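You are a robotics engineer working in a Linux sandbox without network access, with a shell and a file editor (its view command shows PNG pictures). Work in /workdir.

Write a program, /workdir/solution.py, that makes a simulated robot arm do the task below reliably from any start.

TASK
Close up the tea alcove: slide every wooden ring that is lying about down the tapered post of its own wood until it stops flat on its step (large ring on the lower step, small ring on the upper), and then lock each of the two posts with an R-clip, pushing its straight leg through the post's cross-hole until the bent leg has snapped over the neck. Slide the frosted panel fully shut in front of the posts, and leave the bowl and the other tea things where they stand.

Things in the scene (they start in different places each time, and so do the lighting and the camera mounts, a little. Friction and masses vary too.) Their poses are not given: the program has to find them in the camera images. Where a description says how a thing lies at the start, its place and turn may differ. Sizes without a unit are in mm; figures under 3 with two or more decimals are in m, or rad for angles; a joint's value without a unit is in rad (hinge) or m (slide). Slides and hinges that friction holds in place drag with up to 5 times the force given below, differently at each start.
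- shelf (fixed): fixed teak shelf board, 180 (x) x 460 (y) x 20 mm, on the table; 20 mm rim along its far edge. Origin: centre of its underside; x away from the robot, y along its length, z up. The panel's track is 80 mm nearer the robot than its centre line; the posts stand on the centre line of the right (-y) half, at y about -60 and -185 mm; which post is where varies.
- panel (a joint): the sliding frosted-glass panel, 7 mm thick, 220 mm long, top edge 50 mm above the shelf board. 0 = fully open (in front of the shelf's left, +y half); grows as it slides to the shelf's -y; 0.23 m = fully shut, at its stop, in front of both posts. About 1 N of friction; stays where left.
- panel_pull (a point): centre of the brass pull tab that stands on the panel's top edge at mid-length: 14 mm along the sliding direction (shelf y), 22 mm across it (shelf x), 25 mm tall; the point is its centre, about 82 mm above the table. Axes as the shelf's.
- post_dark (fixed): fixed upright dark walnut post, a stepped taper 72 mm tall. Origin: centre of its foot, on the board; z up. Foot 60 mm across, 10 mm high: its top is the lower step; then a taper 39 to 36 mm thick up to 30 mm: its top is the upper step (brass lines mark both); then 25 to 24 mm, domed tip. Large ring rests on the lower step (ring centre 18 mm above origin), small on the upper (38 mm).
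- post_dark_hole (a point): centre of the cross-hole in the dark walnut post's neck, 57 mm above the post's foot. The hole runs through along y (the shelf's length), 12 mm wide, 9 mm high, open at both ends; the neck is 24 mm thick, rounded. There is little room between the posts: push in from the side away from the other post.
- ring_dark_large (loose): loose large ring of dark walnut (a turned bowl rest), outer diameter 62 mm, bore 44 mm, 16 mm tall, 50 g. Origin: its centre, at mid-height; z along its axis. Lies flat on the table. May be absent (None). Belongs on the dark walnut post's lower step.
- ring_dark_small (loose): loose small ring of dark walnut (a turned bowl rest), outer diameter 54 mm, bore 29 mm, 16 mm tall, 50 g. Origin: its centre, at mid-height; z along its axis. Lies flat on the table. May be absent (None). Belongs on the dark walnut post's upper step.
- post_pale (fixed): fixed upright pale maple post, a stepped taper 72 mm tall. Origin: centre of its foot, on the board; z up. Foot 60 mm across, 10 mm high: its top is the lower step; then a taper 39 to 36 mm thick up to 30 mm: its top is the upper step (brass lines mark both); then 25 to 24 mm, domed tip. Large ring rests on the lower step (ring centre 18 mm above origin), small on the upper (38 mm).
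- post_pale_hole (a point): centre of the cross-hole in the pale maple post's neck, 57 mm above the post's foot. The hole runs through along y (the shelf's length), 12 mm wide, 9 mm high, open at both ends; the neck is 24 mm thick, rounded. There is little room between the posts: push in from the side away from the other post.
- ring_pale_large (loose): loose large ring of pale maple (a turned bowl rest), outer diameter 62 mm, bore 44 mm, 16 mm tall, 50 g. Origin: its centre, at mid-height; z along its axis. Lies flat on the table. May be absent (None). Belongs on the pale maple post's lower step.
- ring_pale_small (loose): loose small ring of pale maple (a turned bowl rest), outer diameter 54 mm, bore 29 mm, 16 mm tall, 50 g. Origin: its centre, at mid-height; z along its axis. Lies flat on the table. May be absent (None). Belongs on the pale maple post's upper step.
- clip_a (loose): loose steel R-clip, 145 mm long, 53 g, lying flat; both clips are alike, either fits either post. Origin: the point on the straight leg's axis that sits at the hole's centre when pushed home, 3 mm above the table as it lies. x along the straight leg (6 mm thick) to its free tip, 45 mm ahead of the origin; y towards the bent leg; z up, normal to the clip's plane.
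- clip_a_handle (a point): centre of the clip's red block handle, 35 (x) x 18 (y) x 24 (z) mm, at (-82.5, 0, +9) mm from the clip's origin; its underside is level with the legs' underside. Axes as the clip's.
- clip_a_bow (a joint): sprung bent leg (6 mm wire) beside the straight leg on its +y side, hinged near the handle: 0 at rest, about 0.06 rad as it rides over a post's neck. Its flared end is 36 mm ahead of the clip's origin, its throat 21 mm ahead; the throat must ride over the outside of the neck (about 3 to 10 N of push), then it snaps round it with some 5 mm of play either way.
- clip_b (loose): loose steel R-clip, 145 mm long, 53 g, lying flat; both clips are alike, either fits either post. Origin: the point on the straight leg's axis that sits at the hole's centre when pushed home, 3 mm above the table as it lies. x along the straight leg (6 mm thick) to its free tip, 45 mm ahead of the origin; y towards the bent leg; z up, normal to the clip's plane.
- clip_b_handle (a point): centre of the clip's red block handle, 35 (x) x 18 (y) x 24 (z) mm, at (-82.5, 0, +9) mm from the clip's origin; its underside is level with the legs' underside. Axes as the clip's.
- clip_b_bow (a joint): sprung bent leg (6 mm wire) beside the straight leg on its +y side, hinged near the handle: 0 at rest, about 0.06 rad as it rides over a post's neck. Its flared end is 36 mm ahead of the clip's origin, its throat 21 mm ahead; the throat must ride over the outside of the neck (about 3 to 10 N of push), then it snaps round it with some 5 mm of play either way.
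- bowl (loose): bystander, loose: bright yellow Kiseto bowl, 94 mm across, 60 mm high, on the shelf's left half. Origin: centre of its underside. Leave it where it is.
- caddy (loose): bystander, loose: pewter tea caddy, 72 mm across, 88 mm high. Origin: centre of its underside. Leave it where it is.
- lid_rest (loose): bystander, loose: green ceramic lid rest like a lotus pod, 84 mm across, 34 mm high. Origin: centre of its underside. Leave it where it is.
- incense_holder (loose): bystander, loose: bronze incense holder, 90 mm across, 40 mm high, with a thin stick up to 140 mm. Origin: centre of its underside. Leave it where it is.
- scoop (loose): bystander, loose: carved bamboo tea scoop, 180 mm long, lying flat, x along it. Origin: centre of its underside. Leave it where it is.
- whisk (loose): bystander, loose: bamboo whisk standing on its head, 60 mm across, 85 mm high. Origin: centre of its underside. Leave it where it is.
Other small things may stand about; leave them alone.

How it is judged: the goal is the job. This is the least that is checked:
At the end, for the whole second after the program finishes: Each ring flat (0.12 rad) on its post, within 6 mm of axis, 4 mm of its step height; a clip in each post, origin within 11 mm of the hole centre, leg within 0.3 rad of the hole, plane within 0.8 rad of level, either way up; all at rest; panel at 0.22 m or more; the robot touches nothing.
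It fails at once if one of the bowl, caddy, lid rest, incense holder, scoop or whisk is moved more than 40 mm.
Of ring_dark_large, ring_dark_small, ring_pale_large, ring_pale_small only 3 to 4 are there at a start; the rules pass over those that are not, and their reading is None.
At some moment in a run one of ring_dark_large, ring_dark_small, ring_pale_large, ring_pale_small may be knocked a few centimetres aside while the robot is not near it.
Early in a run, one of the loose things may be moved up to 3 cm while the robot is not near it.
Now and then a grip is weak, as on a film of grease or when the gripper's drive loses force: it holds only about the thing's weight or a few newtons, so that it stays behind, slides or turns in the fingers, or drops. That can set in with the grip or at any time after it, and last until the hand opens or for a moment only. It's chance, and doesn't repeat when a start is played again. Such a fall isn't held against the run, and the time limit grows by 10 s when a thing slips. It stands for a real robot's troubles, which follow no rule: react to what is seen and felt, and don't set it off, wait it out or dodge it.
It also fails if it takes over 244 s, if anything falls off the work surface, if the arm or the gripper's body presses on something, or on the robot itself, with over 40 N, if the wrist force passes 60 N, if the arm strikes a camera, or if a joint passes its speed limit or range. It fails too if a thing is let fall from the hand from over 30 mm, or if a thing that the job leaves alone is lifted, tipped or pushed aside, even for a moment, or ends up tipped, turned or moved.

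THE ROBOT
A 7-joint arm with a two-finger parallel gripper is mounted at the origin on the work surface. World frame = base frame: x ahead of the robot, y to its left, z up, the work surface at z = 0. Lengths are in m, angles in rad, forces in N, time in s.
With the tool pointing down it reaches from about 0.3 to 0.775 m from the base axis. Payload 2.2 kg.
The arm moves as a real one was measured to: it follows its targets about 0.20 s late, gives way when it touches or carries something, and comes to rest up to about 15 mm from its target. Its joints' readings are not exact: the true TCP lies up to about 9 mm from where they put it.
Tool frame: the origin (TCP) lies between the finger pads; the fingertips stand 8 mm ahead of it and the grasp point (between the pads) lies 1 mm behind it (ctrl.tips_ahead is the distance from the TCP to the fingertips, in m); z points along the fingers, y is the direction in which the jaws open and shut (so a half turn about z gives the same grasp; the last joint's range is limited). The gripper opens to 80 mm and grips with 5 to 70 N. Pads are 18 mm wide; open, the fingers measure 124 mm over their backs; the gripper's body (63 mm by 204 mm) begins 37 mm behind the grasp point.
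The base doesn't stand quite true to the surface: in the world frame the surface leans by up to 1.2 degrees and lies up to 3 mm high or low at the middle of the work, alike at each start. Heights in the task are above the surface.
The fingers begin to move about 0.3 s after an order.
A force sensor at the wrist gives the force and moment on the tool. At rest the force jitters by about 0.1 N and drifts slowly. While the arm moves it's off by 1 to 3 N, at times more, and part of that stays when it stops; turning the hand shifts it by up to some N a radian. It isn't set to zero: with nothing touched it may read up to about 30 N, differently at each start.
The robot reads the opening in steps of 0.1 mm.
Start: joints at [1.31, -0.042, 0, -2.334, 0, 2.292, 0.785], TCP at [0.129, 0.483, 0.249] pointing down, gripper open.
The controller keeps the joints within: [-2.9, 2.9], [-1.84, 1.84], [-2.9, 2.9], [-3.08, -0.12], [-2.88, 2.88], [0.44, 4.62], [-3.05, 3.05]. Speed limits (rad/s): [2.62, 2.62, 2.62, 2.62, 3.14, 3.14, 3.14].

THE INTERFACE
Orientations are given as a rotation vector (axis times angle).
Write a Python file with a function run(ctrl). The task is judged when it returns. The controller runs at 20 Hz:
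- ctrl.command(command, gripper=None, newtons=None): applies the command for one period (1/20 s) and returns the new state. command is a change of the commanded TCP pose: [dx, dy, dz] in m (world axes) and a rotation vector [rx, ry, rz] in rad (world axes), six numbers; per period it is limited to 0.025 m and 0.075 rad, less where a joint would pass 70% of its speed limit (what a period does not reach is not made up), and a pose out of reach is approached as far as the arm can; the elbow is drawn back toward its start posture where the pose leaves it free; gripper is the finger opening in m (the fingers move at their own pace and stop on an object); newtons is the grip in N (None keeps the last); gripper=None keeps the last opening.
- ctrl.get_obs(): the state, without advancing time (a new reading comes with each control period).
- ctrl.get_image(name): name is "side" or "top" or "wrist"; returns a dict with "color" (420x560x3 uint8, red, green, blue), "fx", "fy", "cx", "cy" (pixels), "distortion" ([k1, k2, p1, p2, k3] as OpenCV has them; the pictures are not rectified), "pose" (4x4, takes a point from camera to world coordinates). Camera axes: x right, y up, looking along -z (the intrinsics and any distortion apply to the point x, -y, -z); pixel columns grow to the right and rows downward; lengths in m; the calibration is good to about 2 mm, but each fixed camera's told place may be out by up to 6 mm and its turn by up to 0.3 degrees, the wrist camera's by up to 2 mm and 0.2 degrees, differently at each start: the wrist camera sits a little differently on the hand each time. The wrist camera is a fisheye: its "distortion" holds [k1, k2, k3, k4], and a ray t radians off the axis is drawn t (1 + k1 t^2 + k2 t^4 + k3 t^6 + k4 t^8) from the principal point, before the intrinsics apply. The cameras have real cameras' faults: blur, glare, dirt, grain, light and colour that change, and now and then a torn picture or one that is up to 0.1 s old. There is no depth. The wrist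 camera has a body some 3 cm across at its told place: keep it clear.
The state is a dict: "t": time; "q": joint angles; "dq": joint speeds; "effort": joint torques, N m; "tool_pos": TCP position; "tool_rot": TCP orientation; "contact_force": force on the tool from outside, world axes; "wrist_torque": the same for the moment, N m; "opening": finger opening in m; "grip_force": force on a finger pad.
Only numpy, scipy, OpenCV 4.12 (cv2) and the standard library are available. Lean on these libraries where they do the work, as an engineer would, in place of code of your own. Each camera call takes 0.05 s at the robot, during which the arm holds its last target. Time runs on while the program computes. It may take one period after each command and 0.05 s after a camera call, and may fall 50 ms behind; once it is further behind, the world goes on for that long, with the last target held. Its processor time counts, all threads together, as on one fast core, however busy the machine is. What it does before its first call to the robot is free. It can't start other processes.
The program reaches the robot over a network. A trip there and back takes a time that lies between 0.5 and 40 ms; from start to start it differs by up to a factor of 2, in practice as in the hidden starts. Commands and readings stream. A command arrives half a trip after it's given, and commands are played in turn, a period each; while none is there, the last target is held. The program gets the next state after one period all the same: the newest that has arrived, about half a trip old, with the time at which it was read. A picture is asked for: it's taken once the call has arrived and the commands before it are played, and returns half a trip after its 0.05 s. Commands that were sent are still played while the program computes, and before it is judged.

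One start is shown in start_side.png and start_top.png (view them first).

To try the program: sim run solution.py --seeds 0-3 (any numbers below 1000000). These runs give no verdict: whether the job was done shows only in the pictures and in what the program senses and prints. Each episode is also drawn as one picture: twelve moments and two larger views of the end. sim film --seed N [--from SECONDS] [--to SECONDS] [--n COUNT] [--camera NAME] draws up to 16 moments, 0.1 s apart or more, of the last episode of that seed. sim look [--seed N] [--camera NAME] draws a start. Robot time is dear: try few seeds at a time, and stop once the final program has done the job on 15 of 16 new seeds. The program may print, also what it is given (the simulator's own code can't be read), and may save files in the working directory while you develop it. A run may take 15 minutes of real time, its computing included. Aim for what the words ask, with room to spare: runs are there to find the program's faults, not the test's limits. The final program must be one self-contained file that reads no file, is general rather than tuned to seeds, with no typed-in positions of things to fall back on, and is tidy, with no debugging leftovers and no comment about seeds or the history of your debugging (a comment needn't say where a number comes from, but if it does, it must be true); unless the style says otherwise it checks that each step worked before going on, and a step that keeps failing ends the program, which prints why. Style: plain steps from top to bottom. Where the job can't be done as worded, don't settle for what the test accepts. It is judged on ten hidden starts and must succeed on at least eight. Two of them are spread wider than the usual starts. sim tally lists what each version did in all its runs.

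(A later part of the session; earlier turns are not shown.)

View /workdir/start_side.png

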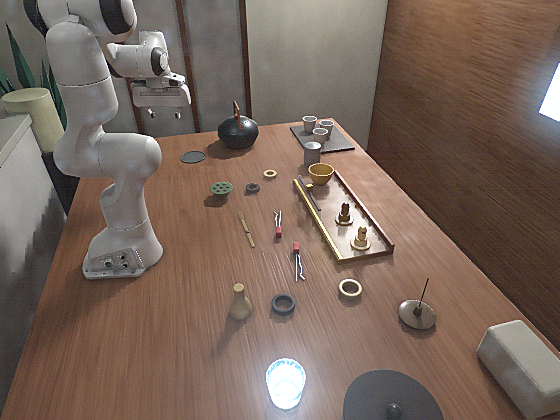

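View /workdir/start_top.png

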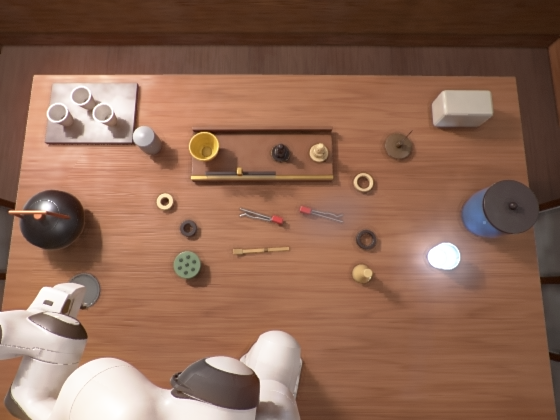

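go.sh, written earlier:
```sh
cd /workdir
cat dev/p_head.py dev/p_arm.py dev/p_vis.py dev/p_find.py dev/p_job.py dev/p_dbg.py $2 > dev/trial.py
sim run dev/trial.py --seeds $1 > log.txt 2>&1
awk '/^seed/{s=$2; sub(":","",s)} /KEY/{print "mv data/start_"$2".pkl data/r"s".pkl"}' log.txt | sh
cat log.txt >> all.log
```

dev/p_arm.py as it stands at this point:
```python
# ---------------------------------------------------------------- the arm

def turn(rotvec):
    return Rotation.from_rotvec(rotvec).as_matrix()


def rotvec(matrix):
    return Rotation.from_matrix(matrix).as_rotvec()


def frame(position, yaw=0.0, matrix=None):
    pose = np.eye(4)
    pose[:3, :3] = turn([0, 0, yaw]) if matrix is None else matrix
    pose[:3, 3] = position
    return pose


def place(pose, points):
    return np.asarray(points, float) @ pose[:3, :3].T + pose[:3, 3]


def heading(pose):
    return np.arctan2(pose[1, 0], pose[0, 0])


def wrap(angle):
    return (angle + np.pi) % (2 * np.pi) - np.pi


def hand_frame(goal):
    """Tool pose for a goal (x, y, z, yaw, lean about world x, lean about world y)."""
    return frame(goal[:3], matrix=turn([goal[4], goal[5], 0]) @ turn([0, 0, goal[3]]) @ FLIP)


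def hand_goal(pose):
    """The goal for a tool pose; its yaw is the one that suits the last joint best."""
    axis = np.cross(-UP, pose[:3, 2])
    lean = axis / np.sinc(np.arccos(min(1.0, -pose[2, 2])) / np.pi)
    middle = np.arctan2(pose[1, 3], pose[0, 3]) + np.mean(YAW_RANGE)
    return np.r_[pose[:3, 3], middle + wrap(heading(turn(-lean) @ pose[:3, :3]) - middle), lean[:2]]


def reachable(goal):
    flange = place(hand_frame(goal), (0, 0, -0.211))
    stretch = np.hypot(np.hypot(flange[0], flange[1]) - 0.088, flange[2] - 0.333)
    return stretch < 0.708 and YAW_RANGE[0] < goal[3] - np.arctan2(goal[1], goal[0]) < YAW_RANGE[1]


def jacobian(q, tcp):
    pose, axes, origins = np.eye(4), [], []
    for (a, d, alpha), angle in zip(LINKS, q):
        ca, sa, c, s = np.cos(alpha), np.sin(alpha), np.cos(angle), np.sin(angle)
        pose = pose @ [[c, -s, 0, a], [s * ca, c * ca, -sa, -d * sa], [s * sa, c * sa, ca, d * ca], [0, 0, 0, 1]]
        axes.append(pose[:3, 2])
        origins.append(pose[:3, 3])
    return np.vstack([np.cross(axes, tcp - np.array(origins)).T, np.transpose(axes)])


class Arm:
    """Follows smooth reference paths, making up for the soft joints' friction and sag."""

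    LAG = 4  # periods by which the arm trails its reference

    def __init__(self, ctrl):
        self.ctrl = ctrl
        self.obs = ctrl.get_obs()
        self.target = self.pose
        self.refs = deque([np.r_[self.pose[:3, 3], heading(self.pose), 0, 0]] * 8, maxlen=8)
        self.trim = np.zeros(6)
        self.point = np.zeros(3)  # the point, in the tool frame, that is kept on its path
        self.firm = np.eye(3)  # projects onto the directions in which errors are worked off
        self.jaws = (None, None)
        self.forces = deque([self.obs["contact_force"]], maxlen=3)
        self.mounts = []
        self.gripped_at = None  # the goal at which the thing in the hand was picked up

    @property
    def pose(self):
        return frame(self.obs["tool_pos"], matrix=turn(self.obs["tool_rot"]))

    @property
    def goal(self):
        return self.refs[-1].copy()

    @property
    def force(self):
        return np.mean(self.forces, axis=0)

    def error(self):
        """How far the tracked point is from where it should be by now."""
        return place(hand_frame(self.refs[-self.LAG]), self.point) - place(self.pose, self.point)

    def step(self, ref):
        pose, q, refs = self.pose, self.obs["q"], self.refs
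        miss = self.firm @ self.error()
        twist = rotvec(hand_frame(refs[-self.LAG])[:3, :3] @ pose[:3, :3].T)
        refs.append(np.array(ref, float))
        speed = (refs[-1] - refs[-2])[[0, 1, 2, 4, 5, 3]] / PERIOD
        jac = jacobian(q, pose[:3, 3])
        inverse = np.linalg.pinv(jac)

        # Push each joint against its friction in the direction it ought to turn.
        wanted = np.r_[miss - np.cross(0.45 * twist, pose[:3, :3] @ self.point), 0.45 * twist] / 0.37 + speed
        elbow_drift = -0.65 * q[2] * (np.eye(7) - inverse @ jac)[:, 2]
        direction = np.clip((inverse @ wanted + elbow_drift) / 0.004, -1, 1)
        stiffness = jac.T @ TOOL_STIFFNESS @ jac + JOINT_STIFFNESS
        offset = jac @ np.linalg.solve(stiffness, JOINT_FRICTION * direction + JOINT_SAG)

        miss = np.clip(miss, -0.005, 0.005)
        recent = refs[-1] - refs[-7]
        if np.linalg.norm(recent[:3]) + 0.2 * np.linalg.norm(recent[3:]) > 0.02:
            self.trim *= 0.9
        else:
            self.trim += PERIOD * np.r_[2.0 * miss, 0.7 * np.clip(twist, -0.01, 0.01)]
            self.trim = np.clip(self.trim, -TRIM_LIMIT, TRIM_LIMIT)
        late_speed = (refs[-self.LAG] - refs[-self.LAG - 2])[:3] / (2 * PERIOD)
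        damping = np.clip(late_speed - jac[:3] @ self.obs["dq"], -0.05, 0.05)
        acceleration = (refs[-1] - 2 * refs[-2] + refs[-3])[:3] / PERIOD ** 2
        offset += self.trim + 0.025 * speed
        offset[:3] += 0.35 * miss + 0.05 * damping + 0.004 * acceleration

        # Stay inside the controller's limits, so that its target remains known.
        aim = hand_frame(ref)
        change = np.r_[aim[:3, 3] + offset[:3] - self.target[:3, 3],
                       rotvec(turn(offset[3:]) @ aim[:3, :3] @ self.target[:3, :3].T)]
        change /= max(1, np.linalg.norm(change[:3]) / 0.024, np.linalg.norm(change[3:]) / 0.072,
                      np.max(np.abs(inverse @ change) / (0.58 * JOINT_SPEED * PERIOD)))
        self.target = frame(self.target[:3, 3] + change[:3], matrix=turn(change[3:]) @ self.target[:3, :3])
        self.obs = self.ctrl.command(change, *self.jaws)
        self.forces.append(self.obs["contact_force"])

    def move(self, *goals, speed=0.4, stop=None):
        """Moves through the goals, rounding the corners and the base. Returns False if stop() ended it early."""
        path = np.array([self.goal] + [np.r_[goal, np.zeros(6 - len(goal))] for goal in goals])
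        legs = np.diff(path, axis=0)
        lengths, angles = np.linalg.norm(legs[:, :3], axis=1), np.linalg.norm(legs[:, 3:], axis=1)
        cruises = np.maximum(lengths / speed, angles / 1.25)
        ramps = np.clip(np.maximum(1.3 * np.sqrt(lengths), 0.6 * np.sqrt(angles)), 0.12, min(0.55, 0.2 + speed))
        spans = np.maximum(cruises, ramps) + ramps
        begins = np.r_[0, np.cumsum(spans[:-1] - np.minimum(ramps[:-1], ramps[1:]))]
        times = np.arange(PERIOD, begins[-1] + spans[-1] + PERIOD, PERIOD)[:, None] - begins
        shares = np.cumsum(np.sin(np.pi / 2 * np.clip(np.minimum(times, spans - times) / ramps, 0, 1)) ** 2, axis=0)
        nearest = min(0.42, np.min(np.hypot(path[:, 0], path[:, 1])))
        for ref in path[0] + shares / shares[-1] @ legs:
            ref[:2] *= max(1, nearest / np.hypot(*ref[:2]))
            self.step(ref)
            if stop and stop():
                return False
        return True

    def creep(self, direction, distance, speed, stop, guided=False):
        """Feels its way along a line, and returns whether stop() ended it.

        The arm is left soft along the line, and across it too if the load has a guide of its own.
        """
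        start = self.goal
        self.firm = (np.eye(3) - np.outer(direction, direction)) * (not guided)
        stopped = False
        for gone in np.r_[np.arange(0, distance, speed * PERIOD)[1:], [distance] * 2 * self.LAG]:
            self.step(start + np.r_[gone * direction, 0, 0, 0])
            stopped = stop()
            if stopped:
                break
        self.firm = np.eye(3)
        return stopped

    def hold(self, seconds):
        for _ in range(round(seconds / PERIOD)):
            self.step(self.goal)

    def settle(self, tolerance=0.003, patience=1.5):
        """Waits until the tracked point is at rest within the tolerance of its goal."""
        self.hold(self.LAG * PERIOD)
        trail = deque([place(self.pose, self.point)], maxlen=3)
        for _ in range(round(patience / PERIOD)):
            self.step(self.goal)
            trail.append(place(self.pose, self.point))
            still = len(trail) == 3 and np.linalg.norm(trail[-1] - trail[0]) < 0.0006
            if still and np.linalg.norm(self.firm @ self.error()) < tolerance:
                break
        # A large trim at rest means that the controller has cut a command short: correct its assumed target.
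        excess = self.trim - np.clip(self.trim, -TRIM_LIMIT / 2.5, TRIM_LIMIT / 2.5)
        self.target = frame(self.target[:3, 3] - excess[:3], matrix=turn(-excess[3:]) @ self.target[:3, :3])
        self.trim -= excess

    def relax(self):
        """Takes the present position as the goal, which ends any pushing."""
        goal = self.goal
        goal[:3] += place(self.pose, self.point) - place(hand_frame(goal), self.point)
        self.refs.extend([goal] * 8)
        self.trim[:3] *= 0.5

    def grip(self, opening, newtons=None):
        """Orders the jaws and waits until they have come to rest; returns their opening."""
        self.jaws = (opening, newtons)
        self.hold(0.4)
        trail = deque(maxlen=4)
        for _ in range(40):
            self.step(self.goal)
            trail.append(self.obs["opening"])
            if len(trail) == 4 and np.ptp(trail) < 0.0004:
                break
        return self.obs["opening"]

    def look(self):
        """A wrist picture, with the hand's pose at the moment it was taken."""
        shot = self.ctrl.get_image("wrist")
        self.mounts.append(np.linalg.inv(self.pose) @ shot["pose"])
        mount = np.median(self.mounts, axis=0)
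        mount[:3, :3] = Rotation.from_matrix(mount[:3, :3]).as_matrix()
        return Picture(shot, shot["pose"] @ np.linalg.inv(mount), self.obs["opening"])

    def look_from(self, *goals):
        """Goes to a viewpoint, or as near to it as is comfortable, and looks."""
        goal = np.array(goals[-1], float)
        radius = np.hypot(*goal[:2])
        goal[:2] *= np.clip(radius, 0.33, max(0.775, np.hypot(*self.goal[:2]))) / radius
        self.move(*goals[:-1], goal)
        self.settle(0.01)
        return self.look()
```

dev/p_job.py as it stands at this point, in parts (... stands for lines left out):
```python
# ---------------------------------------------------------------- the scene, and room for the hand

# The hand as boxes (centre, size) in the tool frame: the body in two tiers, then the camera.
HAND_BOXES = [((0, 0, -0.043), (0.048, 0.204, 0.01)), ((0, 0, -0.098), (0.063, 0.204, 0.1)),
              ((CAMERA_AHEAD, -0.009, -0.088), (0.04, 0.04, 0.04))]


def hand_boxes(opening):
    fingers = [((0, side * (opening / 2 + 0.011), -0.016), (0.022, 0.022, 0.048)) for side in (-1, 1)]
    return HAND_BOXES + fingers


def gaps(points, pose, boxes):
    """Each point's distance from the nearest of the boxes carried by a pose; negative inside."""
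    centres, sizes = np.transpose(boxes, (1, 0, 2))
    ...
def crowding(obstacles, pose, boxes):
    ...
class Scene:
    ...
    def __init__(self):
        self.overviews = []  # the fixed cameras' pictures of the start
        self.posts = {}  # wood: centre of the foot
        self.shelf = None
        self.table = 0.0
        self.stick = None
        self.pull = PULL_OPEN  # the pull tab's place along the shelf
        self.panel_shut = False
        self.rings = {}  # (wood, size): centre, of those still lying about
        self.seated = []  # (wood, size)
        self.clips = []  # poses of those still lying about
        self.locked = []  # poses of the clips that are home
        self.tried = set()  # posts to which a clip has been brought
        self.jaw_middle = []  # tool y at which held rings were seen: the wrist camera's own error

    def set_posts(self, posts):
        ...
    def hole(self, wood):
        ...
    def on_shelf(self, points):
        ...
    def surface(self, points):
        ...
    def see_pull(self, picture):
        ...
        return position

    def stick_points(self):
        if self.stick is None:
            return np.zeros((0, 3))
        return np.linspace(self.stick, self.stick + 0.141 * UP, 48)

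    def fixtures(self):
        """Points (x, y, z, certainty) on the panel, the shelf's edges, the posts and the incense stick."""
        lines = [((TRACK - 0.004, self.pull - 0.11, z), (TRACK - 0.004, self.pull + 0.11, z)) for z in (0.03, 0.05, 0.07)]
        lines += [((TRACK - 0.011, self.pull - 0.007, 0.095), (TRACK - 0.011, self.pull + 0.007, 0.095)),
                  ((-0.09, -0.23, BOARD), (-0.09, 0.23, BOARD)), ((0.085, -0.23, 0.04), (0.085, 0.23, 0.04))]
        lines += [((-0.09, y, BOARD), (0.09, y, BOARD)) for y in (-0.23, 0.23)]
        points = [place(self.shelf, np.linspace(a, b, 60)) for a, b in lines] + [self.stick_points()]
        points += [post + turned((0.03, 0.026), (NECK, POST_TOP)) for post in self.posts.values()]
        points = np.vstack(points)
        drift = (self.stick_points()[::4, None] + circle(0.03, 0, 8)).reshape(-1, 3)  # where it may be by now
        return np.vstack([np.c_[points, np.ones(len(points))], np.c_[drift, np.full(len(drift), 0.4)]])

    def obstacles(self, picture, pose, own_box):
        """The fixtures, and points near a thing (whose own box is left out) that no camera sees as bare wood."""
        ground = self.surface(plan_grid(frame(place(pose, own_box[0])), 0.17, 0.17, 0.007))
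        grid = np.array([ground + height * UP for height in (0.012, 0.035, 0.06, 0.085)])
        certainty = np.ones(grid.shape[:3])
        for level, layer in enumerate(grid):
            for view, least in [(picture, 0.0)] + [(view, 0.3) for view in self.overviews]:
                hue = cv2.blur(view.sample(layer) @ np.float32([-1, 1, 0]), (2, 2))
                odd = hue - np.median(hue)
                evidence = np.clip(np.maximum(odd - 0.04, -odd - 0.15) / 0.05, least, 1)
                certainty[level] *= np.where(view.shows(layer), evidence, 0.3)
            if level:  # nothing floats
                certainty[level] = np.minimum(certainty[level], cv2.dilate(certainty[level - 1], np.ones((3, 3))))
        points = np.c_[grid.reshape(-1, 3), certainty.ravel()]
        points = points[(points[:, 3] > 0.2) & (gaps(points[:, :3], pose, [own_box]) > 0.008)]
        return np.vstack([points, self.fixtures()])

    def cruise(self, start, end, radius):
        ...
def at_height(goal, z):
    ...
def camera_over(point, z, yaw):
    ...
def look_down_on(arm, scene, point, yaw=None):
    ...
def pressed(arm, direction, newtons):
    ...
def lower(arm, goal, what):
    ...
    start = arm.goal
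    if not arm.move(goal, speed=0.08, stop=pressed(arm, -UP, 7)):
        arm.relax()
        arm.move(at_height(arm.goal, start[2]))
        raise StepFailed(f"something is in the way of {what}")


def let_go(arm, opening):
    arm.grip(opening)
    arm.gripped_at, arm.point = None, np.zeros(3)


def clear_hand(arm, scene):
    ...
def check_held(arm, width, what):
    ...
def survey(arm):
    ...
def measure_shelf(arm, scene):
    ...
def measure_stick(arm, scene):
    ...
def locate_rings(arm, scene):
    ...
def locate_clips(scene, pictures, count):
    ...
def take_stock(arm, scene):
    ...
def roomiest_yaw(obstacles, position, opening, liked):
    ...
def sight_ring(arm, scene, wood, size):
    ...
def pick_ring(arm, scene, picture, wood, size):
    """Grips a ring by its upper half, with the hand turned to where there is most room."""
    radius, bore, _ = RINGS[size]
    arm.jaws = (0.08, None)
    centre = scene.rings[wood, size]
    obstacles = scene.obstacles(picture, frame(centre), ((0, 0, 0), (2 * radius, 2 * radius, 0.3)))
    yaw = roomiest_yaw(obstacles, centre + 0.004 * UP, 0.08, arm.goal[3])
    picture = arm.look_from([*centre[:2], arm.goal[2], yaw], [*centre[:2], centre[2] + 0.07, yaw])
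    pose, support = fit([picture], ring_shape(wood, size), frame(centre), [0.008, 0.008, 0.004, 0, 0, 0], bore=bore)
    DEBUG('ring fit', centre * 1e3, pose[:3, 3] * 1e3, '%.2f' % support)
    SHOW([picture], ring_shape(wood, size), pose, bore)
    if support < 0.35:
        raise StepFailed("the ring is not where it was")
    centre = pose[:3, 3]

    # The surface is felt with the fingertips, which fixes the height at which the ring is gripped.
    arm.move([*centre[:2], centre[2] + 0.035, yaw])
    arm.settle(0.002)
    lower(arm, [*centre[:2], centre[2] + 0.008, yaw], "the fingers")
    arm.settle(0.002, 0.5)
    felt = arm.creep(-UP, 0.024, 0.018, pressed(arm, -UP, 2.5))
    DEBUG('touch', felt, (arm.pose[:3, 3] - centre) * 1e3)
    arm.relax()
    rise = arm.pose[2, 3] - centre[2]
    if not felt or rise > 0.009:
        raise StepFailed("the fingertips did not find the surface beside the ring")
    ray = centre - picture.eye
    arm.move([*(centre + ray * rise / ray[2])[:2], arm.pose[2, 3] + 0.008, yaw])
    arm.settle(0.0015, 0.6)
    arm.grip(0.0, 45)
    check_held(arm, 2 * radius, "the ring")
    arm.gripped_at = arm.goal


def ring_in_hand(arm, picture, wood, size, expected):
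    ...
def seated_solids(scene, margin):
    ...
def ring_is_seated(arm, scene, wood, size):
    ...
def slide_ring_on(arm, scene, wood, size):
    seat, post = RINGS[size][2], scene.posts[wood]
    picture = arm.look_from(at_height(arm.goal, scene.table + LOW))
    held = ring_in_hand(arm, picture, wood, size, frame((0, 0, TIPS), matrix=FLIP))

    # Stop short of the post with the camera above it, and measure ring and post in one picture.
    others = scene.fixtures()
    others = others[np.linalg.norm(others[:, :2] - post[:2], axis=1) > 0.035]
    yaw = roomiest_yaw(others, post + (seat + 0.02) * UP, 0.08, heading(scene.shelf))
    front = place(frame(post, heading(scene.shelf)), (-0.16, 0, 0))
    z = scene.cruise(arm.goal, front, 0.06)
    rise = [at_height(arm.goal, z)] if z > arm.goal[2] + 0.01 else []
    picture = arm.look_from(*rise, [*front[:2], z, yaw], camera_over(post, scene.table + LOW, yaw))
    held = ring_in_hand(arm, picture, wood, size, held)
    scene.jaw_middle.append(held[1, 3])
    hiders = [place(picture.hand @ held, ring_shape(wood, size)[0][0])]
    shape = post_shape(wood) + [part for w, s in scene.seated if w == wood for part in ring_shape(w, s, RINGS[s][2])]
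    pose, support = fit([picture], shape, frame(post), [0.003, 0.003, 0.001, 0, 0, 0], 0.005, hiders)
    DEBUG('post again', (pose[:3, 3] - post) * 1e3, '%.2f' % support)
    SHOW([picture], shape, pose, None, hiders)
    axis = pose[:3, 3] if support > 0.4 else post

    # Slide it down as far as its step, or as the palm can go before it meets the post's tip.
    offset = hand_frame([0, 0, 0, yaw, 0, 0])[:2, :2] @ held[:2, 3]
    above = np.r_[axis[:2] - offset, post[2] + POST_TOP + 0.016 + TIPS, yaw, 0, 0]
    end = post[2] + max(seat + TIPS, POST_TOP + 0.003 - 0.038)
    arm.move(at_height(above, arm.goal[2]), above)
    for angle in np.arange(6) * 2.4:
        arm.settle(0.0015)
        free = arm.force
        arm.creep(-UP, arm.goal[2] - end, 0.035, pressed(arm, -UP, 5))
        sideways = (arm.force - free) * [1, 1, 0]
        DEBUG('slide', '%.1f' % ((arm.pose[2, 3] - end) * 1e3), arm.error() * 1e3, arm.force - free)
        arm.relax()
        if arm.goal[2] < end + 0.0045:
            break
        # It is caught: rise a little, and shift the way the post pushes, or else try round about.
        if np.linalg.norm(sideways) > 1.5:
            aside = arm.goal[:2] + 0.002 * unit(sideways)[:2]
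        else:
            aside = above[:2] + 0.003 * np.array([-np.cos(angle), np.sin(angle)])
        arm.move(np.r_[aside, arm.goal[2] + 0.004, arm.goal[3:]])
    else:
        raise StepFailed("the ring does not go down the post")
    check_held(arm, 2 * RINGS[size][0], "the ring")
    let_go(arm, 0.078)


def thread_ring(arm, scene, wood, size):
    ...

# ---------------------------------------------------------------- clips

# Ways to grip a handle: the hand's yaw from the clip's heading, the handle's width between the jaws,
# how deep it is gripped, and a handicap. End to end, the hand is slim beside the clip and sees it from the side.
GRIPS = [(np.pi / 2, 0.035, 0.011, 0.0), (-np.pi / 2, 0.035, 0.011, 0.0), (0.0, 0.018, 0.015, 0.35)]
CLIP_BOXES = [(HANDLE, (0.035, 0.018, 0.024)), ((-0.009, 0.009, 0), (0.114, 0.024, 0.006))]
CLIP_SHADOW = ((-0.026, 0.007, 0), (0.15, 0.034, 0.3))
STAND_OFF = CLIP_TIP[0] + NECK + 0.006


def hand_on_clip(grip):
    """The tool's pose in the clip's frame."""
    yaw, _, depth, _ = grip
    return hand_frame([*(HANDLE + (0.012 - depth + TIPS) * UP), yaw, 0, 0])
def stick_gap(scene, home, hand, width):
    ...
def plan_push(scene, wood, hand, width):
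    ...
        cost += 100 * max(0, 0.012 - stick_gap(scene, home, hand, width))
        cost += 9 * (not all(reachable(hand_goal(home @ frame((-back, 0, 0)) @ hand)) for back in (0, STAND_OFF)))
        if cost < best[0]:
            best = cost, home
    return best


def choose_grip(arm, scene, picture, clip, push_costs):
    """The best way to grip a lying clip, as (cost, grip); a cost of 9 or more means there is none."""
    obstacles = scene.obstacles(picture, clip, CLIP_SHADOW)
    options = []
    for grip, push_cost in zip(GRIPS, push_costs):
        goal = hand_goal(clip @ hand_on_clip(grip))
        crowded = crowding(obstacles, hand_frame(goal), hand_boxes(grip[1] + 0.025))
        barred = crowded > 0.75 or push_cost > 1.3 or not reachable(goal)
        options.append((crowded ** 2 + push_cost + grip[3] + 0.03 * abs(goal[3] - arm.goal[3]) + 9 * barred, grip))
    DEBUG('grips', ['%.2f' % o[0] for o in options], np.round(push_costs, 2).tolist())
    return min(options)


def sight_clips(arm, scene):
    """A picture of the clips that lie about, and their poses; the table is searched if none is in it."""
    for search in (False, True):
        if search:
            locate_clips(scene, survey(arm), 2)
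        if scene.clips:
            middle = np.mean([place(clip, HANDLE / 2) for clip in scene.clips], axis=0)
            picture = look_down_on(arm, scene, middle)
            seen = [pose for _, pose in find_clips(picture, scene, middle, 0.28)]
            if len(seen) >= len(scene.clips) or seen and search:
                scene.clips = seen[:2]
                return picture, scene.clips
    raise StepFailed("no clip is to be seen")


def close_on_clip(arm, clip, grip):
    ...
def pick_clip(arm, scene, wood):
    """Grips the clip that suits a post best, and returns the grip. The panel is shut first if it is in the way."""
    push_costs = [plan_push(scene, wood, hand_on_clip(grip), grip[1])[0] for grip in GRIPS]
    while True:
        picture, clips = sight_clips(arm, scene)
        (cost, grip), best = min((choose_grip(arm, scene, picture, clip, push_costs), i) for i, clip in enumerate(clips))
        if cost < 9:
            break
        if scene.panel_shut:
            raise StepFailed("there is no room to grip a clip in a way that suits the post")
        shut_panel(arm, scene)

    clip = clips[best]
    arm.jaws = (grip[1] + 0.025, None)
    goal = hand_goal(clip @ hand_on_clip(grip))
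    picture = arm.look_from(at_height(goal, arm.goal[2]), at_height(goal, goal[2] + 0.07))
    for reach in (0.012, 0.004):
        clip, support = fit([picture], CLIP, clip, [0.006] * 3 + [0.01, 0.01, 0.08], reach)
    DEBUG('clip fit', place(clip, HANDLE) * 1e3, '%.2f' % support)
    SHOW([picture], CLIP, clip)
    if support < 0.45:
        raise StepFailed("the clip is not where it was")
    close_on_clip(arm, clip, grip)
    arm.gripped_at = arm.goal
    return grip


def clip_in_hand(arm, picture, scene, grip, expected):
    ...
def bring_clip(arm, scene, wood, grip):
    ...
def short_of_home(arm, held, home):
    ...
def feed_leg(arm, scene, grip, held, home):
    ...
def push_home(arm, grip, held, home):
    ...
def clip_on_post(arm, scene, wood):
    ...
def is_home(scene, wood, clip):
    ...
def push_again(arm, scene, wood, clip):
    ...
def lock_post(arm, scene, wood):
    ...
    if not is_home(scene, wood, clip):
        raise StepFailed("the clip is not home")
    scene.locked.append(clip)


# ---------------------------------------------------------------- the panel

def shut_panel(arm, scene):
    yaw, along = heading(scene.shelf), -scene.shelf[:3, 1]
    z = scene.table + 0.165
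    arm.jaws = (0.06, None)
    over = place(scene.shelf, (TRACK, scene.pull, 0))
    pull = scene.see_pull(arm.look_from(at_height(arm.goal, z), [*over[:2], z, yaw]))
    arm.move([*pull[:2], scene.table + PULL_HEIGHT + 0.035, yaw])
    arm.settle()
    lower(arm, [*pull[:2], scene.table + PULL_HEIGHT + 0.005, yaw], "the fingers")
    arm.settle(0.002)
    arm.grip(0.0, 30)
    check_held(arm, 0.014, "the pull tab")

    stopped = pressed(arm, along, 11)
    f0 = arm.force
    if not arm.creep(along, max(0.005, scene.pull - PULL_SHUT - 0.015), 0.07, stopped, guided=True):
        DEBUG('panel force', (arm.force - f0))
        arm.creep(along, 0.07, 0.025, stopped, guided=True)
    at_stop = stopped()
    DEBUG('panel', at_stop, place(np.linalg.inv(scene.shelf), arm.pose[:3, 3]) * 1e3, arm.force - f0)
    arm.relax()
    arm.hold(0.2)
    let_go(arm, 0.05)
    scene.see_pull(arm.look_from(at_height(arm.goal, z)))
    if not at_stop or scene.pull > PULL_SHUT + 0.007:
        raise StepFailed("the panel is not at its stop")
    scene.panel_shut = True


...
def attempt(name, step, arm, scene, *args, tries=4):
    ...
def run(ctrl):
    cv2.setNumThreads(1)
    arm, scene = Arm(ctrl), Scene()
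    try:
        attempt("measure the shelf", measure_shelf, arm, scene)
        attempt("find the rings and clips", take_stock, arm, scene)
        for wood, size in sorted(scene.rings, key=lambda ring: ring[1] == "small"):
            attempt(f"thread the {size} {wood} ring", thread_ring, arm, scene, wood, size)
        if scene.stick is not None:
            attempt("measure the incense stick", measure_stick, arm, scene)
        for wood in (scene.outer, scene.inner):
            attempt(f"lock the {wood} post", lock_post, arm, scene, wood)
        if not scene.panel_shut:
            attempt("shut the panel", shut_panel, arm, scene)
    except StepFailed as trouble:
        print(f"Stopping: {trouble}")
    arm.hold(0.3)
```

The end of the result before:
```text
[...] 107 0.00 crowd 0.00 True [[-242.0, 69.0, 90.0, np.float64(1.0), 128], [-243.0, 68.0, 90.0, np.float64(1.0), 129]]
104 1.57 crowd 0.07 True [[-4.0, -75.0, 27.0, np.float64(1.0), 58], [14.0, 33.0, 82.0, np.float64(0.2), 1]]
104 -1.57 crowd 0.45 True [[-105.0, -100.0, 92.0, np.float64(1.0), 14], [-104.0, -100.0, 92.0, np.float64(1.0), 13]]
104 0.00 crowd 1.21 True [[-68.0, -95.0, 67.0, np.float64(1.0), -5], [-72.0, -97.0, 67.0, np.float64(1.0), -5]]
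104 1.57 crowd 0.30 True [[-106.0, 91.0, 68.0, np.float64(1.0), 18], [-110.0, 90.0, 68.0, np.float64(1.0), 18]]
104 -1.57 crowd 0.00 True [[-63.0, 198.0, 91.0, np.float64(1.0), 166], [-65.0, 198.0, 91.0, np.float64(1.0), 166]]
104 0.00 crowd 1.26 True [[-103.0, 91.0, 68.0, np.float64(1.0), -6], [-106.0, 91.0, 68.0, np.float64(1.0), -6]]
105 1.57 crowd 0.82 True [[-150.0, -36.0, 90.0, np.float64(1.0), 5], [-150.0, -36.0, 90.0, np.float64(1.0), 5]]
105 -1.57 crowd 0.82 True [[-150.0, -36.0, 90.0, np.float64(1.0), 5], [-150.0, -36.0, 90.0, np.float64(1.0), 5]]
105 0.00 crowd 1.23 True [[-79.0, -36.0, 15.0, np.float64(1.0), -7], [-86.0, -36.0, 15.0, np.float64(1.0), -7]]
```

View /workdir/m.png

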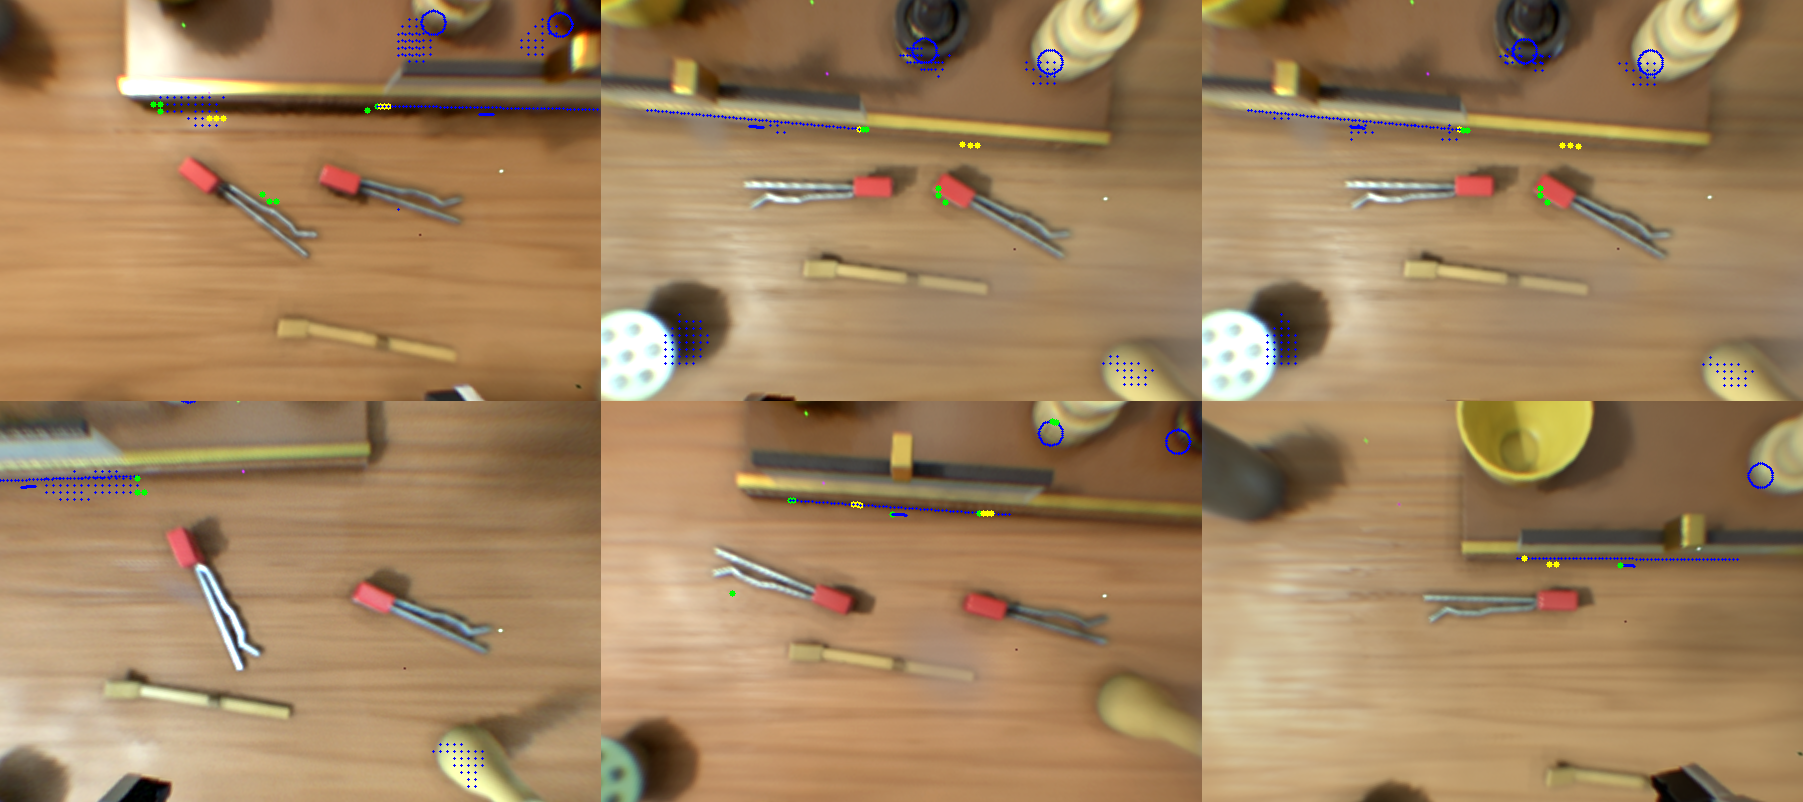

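```bash
cd /workdir; cat > /tmp/e.py <<'E'
exec(open('dev/ed.py').read())
A.between('        """Feels its way along a line','    def hold(','''        """Feels its way along a line, and returns whether stop() ended it.

        The arm is left soft along the line. If the load has a guide of its own, the line gives way to it.
        """
        start, free, aside = self.goal, self.force, np.zeros(3)
        self.firm = np.eye(3) - np.outer(direction, direction)
        stopped = False
        for gone in np.r_[np.arange(0, distance, speed * PERIOD)[1:], [distance] * 2 * self.LAG]:
            if guided:
                push = self.firm @ (self.force - free)
                aside = np.clip(aside + 0.0001 * (push - np.clip(push, -1.2, 1.2)), -0.005, 0.005)
            self.step(start + np.r_[gone * direction + aside, 0, 0, 0])
            stopped = stop()
            if stopped:
                break
        self.firm = np.eye(3)
        return stopped

''')
V.sub('0.0287','0.029')
J.between('    def fixtures(self):','        lines += [((-0.09, y, BOARD)','''    def fixtures(self, pull):
        """Points (x, y, z, certainty) on the shelf's edges, the posts, the incense stick and the panel at a place."""
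        lines = [((TRACK - 0.004, pull - 0.11, z), (TRACK - 0.004, pull + 0.11, z)) for z in (0.03, 0.05, 0.07)]
        lines += [((TRACK - 0.011, pull - 0.007, 0.095), (TRACK - 0.011, pull + 0.007, 0.095)),
                  ((-0.09, -0.23, BOARD), (-0.09, 0.23, BOARD)), ((0.085, -0.23, 0.04), (0.085, 0.23, 0.04))]
''')
J.sub('''    def obstacles(self, picture, pose, own_box):
        """The fixtures, and points near a thing (whose own box is left out) that no camera sees as bare wood."""''','''    def clutter(self, picture, pose, own_box):
        """Points (x, y, z, certainty) near a thing, outside its own box, that no camera sees as bare wood."""''')
J.sub('''        return np.vstack([points, self.fixtures()])
''','''
        # What seems to stand along the track, or above a clip, is only the track or the clip seen from afar.
        real = gaps(points[:, :3], self.shelf, [((TRACK - 0.01, 0, 0), (0.07, 0.46, 0.3))]) > 0
        for clip in self.clips:
            real &= (gaps(points[:, :3], clip, [CLIP_SHADOW]) > 0.008) | (points[:, 2] < clip[2, 3] + 0.02)
        return points[real]
''')
J.sub('''CLIP_SHADOW = ((-0.026, 0.007, 0), (0.15, 0.034, 0.3))
''','')
J.sub('''

def hand_boxes(''','''CLIP_SHADOW = ((-0.026, 0.007, 0), (0.15, 0.034, 0.3))  # the space above a lying clip


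def hand_boxes(''')
J.sub('''def let_go(''','''def draw_clear(arm, obstacles, boxes):
    """Draws the gripped thing away from its neighbours, since it may lie under the rim of one."""
    start = arm.goal
    goals = [start] + [start + np.r_[shift, 0, 0, 0] for shift in circle(0.02, 0.002, 12)]
    costs = [crowding(obstacles, hand_frame(goal), boxes) for goal in goals]
    DEBUG('draw clear %.2f -> %.2f' % (costs[0], min(costs)), (goals[int(np.argmin(costs))] - start)[:2] * 1e3)
    if min(costs) < costs[0] - 0.25:
        arm.move(goals[int(np.argmin(costs))], speed=0.04)
        arm.settle(0.002)
    arm.gripped_at = at_height(arm.goal, start[2])


def let_go(''')
J.sub('''    obstacles = scene.obstacles(picture, frame(centre), ((0, 0, 0), (2 * radius, 2 * radius, 0.3)))
''','''    ring_box = ((0, 0, 0), (2 * radius, 2 * radius, 0.3))
    obstacles = np.vstack([scene.clutter(picture, frame(centre), ring_box), scene.fixtures(scene.pull)])
''')
J.sub('''    check_held(arm, 2 * radius, "the ring")
    arm.gripped_at = arm.goal
''','''    check_held(arm, 2 * radius, "the ring")
    draw_clear(arm, obstacles, hand_boxes(2 * radius) + [ring_box])
''')
J.sub("others = scene.fixtures()","others = scene.fixtures(scene.pull)")
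J.sub("0.035, pressed(arm, -UP, 5))","0.035, pressed(arm, -UP, 5), guided=True)")
J.sub("        if arm.goal[2] < end + 0.0045:\n","        if arm.goal[2] < end + (0.0045 if size == \"large\" else 0.01):\n")
J.between('def choose_grip(','def sight_clips','''def choose_grip(arm, scene, picture, clip, push_costs):
    """The best way to grip a lying clip, as (cost, grip, place of the panel); a cost of 9 or more means none."""
    clutter = scene.clutter(picture, clip, CLIP_SHADOW)
    options = []
    for pull, trouble in ((scene.pull, 0), (PULL_SHUT, 1.0), (PULL_OPEN, 1.5)):
        obstacles = np.vstack([clutter, scene.fixtures(pull)])
        for grip, push_cost in zip(GRIPS, push_costs):
            goal = hand_goal(clip @ hand_on_clip(grip))
            crowded = crowding(obstacles, hand_frame(goal), hand_boxes(grip[1] + 0.025))
            barred = crowded > 0.75 or push_cost > 1.3 or not reachable(goal)
            cost = crowded ** 2 + push_cost + grip[3] + trouble + 0.03 * abs(goal[3] - arm.goal[3])
            options.append((cost + 9 * barred, grip, pull))
    DEBUG('grips', ['%.2f' % o[0] for o in options], np.round(push_costs, 2).tolist())
    return min(options)


''')
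J.between('    """Grips the clip that suits a post best','    arm.jaws = (grip[1] + 0.025, None)','''    """Grips the clip that suits a post best, and returns the grip. The panel is moved first if it is in the way."""
    push_costs = [plan_push(scene, wood, hand_on_clip(grip), grip[1])[0] for grip in GRIPS]
    picture, clips = sight_clips(arm, scene)
    (cost, grip, pull), best = min((choose_grip(arm, scene, picture, clip, push_costs), i) for i, clip in enumerate(clips))
    if cost >= 9:
        raise StepFailed("there is no room to grip a clip in a way that suits the post")
    if pull != scene.pull:
        slide_panel(arm, scene, pull)

    clip = clips[best]
''')
J.between('def shut_panel(','    arm.move([*pull[:2], scene.table + PULL_HEIGHT + 0.035','''def slide_panel(arm, scene, end):
    """Slides the panel by its pull tab up to its stop at one end, unless it is still seen to be there."""
    yaw, along = heading(scene.shelf), np.sign(end) * scene.shelf[:3, 1]
    z = scene.table + 0.165
    arm.jaws = (0.06, None)
    over = place(scene.shelf, (TRACK, scene.pull, 0))
    pull = scene.see_pull(arm.look_from(at_height(arm.goal, z), [*over[:2], z, yaw]))
    if scene.panel_stop == end and abs(scene.pull - end) < 0.007:
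        return
    scene.panel_stop = None
''')
J.sub("max(0.005, scene.pull - PULL_SHUT - 0.015)","max(0.005, abs(scene.pull - end) - 0.015)")
J.sub("scene.pull > PULL_SHUT + 0.007","abs(scene.pull - end) > 0.007")
J.sub("    scene.panel_shut = True","    scene.panel_stop = end")
J.sub("        self.panel_shut = False","        self.panel_stop = None  # the end at which the panel has been felt to stop")
J.sub('''        if not scene.panel_shut:
            attempt("shut the panel", shut_panel, arm, scene)''','''        attempt("shut the panel", slide_panel, arm, scene, PULL_SHUT)''')
E
python3 /tmp/e.py; grep -n "panel True" all.log | awk '{print $4,$5,$6,$7}' | tr '\n' ';'; grep -A1 "panel True" all.log | grep pull | tr '\n' ';'; bash dev/go.sh 105,106; grep -vE "ring\?|stick\?|clip\?" log.txt | cut -c1-170
```

```text
True 0.4 [ 7.7;True [ -80.1 -113.2;True [ -80.1 -113.1;True [ -80.1 -114.2;True [ -81.1 -113.2;True [ -80.7 -113.2;True [ -80. -113.2;True [ -80.1 -114.4;True [ -80.4 -114.2;True [ -81.1 -113.2;True [ -71.7 -114.9;True [ -80.6 -114.8;True [ -80.2 -114.9;True [ -80.3 -112.8;True [ -80.6 -114.3;True [ -79.8 -112.5;True [ -80.2 -113.8;True [ -81.1 -113.7;       [165.9] pull [ -80.9 -113.8   82.5] 0.35 0.74;       [122.7] pull [ -80.5 -105.1   82.4] 0.35 0.99;       [139.8] pull [ -80.7 -110.1   82.4] 0.34 1.00;       [153.7] pull [ -80.  -113.6   82.5] 0.27 0.73;       [145.7] pull [ -81.3 -112.9   82.5] 0.20 0.63;       [159.7] pull [ -80.7 -113.2   82.4] 0.24 0.81;       [130.2] pull [ -79.8 -112.3   82.4] 0.34 0.78;       [131.0] pull [ -79.9 -112.6   82.4] 0.32 0.80;       [144.1] pull [ -80.9 -114.3   82.4] 0.30 0.88;       [162.0] pull [ -80.6 -113.2   82.4] 0.30 0.78;       [192.9] pull [ -81.2 -114.    82.5] 0.23 0.75;       [115.7] pull [ -80.8 -114.4   82.5] 0.34 0.83;       [139.8] pull [ -80.  -113.6   82.4] 0.31 0.71;       [181.7] pull [ -80.6 -113.2   82.4] 0.32 0.90;       [170.6] pull [ -81.1 -113.3   82.5] 0.35 0.83;       [111.9] pull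 [ -80.8 -113.6   82.4] 0.29 0.92;       [113.9] pull [ -80.3 -113.7   82.4] 0.26 0.79;       [137.1] pull [ -81.3 -113.5   82.4] 0.32 0.98;seed 105: ran (154.1 s, 1.27 s of it while the program computed)
  peaks (forces smoothed over 0.04 s; joint_speed as a share of its limit): {'wrist_N': 13.62, 'joint_speed': 0.48}
  printed:
       [5.7] post dark [ 660. -240.   20.] [ 660.2 -257.2   22. ] 0.76
       [5.7] post pale [ 660. -115.   20.] [ 661.  -130.4   22. ] 0.80
       [5.7] pull [-81.4  74.   82.5] 0.35 0.68
      5.7 s  measure the shelf: done
       [12.2] rings {('dark', 'large'): array([ 499., -346.,   10.]), ('dark', 'small'): array([416., 248.,  10.]), ('pale', 'small'): array([ 567., -439.,   10.])}
     12.2 s  find the rings and clips: done
       [15.4] yaw -0.34 liked -0.61 cost 0.12
       [17.3] ring fit [ 499.2 -346.1   10. ] [ 499.6 -343.     8. ] 0.77
       [20.2] touch True [-0.5  0.6  1. ]
       [21.8] draw clear 0.07 -> 0.00 [ 0. 20.]
       [23.2] ring in hand [-1.6  0.2  8.6] tilt 0.02 sup 0.79
       [23.2] yaw -0.53 liked -0.01 cost 0.03
       [24.9] ring in hand [-1.7  0.4  8.6] tilt 0.02 sup 0.83
       [24.9] post again [0.2 1.6 0.1] 1.00
       [29.0] slide 2.0 [-0.3  0.  -2. ] [-0.8  0.2  0.1]
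       [31.7] seated? [ 0.1 -0.4 -1.1] sup 1.00 like 0.78 sum 1.78
     31.7 s  thread the large dark ring: done
       [34.5] yaw 0.27 liked 0.54 cost 0.53
       [36.2] ring fit [373.5 267.5  10. ] [371.1 269.5  12.4] 0.78
       [39.2] touch True [-0.7  0.6  1.8]
       [41.0] draw clear 0.82 -> 0.10 [20.  0.]
     43.6 s  thread the small dark ring: the ring is not in the fingers
       [46.7] yaw 0.10 liked 0.62 cost 0.27
       [48.6] ring fit [396. 265.  10.] [392.2 265.5  12.8] 0.78
       [51.5] touch True [-0.1 -0.3  1.6]
       [53.3] draw clear 0.54 -> 0.02 [20.  0.]
       [55.9] ring in hand [-4.5  0.4  8.2] tilt 0.01 sup 0.80
       [55.9] yaw -0.53 liked -0.01 cost 0.03
       [58.9] ring in hand [-5.2  0.3  9.2] tilt 0.00 sup 0.86
       [58.9] post again [0.4 1.9 0.1] 0.99
       [62.6] slide 1.7 [ 0.5 -0.8 -1.7] [-3.5  2.   3.4]
       [65.5] seated? [ 0.8 -0.8 -1. ] sup 1.00 like 0.82 sum 1.82
     65.5 s  thread the small dark ring: done
       [67.1] yaw -2.49 liked -0.66 cost 0.11
       [70.2] ring fit [ 566.7 -438.6   10. ] [ 565.9 -435.6    8.1] 0.80
       [73.6] touch True [-0.8  0.6  1.4]
       [75.0] draw clear 0.00 -> 0.00 [0. 0.]
       [76.4] ring in hand [-1.5  0.7  8.8] tilt 0.01 sup 0.89
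       [76.4] yaw -0.01 liked -0.01 cost 0.00
       [80.1] ring in hand [-2.3  0.   9.6] tilt 0.01 sup 0.67
       [80.1] post again [0.5 1.9 0.2] 1.00
       [83.8] slide 2.5 [ 0.5 -0.4 -2.5] [-3.6  1.3  3.9]
       [86.6] seated? [1.7 0.8 0.8] sup 0.42 like 0.94 sum 1.36
     86.6 s  thread the small pale ring: done
     89.2 s  measure the incense stick: done
       [91.5] grips ['0.36', '0.26', '0.75', '1.36', '1.67', '11.82', '1.86', '1.76', '2.25'] [0.26, 0.26, 0.35]
       [91.5] grips ['10.04', '9.94', '11.28', '1.36', '1.26', '12.15', '11.57', '11.47', '12.83'] [0.26, 0.26, 0.35]
       [93.6] clip fit [ 465.  -191.9    9.6] 0.82
       [98.5] clip in hand [-3.2  0.1  9.1] [   0.4 -130.5   13.6] 0.89
       [98.5] plan 0.32 [-0.2, 0.02, -0.18]
       [100.8] clip in hand [-3.6  0.2  9.8] [   0.7 -130.5   13. ] 0.89
       [103.0] post at hole [-0.2 -0.5 -0.3] 0.71
       [106.7] feed 0 0 45.5 [ 0.7 -0.3  0.3]
       [109.2] pushed 0.2 [-0.3  2.2  0.5]
       [111.4] clip on post [-5.1  4.4 -1.5] [-0.41, -0.17, -0.08] leg 0.18 0.82
    111.4 s  lock the dark post: done
       [114.1] grips ['9.76', '9.68', '10.90', '1.09', '1.07', '11.78', '11.30', '11.22', '12.48'] [0.0, 0.0, 0.0]
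       [115.9] pull [-80.8  74.7  82.5] 0.32 0.82
       [122.2] panel force [ 1.1  3.  -1.4]
       [123.7] panel True [ -79.9 -112.4   86.2] [-0.7 11.3  0.7]
       [126.2] pull [ -80.7 -113.6   82.4] 0.29 0.79
       [128.3] clip fit [534.2  79.8  15.1] 0.83
       [133.3] clip in hand [-3.3  0.3  7.7] [   0.2 -130.3   14.5] 0.83
       [133.3] plan 0.00 [0.0, 0.0, 0.0]
       [137.0] clip in hand [-3.7  0.4  8.2] [   1.3 -130.2   14.1] 0.79
       [138.4] post at hole [ 1.6 -0.3  1. ] 0.78
       [140.4] feed 0 0 58.1 [-4.   0.3  1.4]
       [141.2] clip in hand [-4.2  0.3  9.2] [   0.1 -130.3   15.1] 0.82
       [143.7] feed 0 3 45.7 [-0.5 -1.1  0. ]
       [146.1] pushed -0.5 [0.9 0.9 0.1]
       [148.6] clip on post [-1.7  2.7  0.2] [-0.43, -0.21, 0.01] leg 0.21 0.91
    148.6 s  lock the pale post: done
       [152.3] pull [ -80.8 -113.8   82.5] 0.30 0.80
    152.3 s  shut the panel: done
    KEY 1799229323428882
seed 106: ran (165.72 s, 1.02 s of it while the program computed)
  peaks (forces smoothed over 0.04 s; joint_speed as a share of its limit): {'wrist_N': 13.18, 'joint_speed': 0.51}
  printed:
       [5.9] post dark [ 670.  -192.5   20. ] [ 676.6 -199.8   23.7] 0.72
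       [5.9] post pale [670. -70.  20.] [678.5 -73.2  22.8] 0.86
       [5.9] pull [-81.7 113.8  82.5] 0.35 0.83
      5.9 s  measure the shelf: done
       [12.3] rings {('dark', 'large'): array([ 559., -454.,   11.]), ('pale', 'large'): array([ 494., -354.,   11.]), ('dark', 'small'): array([531., 295.,  11.]), ('pal
     12.3 s  find the rings and clips: done
       [16.0] yaw 2.98 liked -0.68 cost 0.22
       [20.6] ring fit [ 559.  -453.7   11.3] [ 558.4 -454.5    8.8] 0.83
       [23.6] touch True [-0.6  0.4  0.2]
       [25.0] draw clear 0.00 -> 0.00 [0. 0.]
       [26.4] ring in hand [-1.1 -1.   8.9] tilt 0.05 sup 0.87
       [26.4] yaw 0.51 liked -0.01 cost 0.03
       [30.1] ring in hand [-0.9 -1.3  8.2] tilt 0.03 sup 0.77
       [30.1] post again [-1.   0.6  0.1] 1.00
       [34.2] slide 2.4 [-0.8  0.5 -2.4] [0.  0.4 0.1]
       [36.9] seated? [-0.3  0.  -0.4] sup 0.67 like 0.38 sum 1.05
     36.9 s  thread the large dark ring: done
       [38.8] yaw -0.62 liked -0.62 cost 0.00
       [40.6] ring fit [ 494.  -353.7   11.3] [ 492.2 -350.8    8.7] 0.78
       [43.6] touch True [-0.6  0.4  0.2]
       [45.2] draw clear 0.00 -> 0.00 [0. 0.]
       [46.6] ring in hand [-1.2 -1.3  8.3] tilt 0.01 sup 0.64
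       [46.6] yaw 0.51 liked -0.01 cost 0.04
       [49.0] ring in hand [-0.6 -1.4  7.6] tilt 0.00 sup 0.73
       [49.0] post again [-0.4  1.1  0.1] 0.99
       [53.1] slide 2.3 [-0.8 -0.1 -2.3] [ 0.2 -0.  -0.1]
       [55.9] seated? [1.  0.5 0.9] sup 1.00 like 0.85 sum 1.85
     55.9 s  thread the large pale ring: done
       [57.8] yaw 3.65 liked 0.51 cost 0.62
       [62.0] ring fit [593.5 320.1  11.3] [592.6 319.   13.4] 0.70
       [65.0] touch True [-0.9 -0.7  1.7]
       [66.4] draw clear 0.39 -> 0.38 [-10.   17.3]
       [67.8] ring in hand [ 0.7 -0.9  8.1] tilt 0.05 sup 0.89
       [67.8] yaw -0.01 liked -0.01 cost 0.00
       [72.3] ring in hand [ 0.6 -1.1  7.3] tilt 0.05 sup 0.89
       [72.3] post again [-2.5  2.6  0.1] 0.99
       [76.0] slide 2.2 [-0.8  0.6 -2.2] [ 0.1 -0.5  0. ]
       [78.8] seated? [ 0.7 -0.4  0.3] sup 0.65 like 0.57 sum 1.22
     78.8 s  thread the small dark ring: done
       [82.0] yaw 0.43 liked 0.70 cost 0.02
       [83.9] ring fit [533.5 447.6  11.3] [528.8 448.   15.6] 0.86
       [87.0] touch True [-0.3 -0.7  1.3]
       [88.6] draw clear 0.00 -> 0.00 [0. 0.]
       [90.0] ring in hand [-0.8 -1.1  7.8] tilt 0.01 sup 0.79
       [90.0] yaw -0.01 liked -0.01 cost 0.00
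       [93.0] ring in hand [-1.2 -1.5  7.7] tilt 0.03 sup 0.70
       [93.0] post again [-1.5  3.   0.3] 1.00
       [96.7] slide 2.2 [-0.9  0.3 -2.2] [ 0.1 -0.1  0.3]
       [99.5] seated? [ 0.4  0.2 -0.2] sup 0.50 like 0.79 sum 1.29
     99.5 s  thread the small pale ring: done
    102.1 s  measure the incense stick: done
       [104.7] grips ['0.75', '0.82', '11.00', '1.34', '1.34', '12.00', '2.26', '2.32', '12.50'] [0.26, 0.26, 0.0]
       [104.7] grips ['11.02', '10.55', '11.72', '1.28', '1.33', '10.48', '12.52', '12.07', '13.22'] [0.26, 0.26, 0.0]
       [106.5] clip fit [516.2  25.6  13.5] 0.85
       [111.4] clip in hand [-2.3 -1.2  7.9] [ -1.6 129.3  16.8] 0.88
       [111.4] plan 0.21 [-0.2, 0.01, -0.09]
       [115.8] clip in hand [-2.6 -1.4  9. ] [ -2.4 129.2  16.8] 0.82
       [117.9] post at hole [-1.7 -1.2 -2.8] 0.70
       [120.3] feed 0 0 45.8 [ 0.2 -0.   0.3]
       [122.8] pushed -1.0 [ 0.1 -1.   0. ]
       [125.4] clip on post [-6.9  1.5 -2.1] [-0.51, -0.22, -0.1] leg 0.23 0.88
    125.4 s  lock the dark post: done
       [129.2] grips ['10.58', '10.16', '11.71', '1.03', '1.07', '10.47', '12.08', '11.66', '13.21'] [0.0, 0.0, 0.0]
       [131.2] pull [-81.8 114.8  82.5] 0.29 0.92
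       [138.0] panel force [ 0.1  1.6 -0.6]
       [139.5] panel True [ -80.6 -113.8   85.2] [-2.  11.3  0.6]
       [142.2] pull [ -80.4 -113.7   82.4] 0.27 0.80
       [144.3] clip fit [519.7 157.1  12.4] 0.85
       [149.2] clip in hand [-3.1 -1.3  6.3] [ -0.3 129.2  14.5] 0.85
       [149.2] plan 0.00 [0.0, 0.0, 0.0]
       [151.2] clip in hand [-3.7 -1.2  8. ] [ -1.  129.4  15.4] 0.81
       [152.7] post at hole [-0.3  1.4 -1.3] 0.44
       [154.5] feed 0 0 57.6 [-3.6  0.6 -0.4]
       [155.0] clip in hand [-4.6 -1.2  9.4] [ -1.2 129.4  15.6] 0.92
       [157.4] feed 0 3 45.8 [ 0.1 -0.6 -0.3]
       [159.9] pushed -1.1 [ 0.2 -0.8  0.1]
       [162.3] clip on post [-3.   1.6 -0.1] [-0.49, -0.19, -0.03] leg 0.19 0.87
    162.3 s  lock the pale post: done
       [163.9] pull [ -80.2 -113.6   82.4] 0.26 0.77
    163.9 s  shut the panel: done
    KEY 1799229326621530
seed 105 drawn, picture: /workdir/pics/film_51_105.png
seed 106 drawn, picture: /workdir/pics/film_51_106.png
2 run
```

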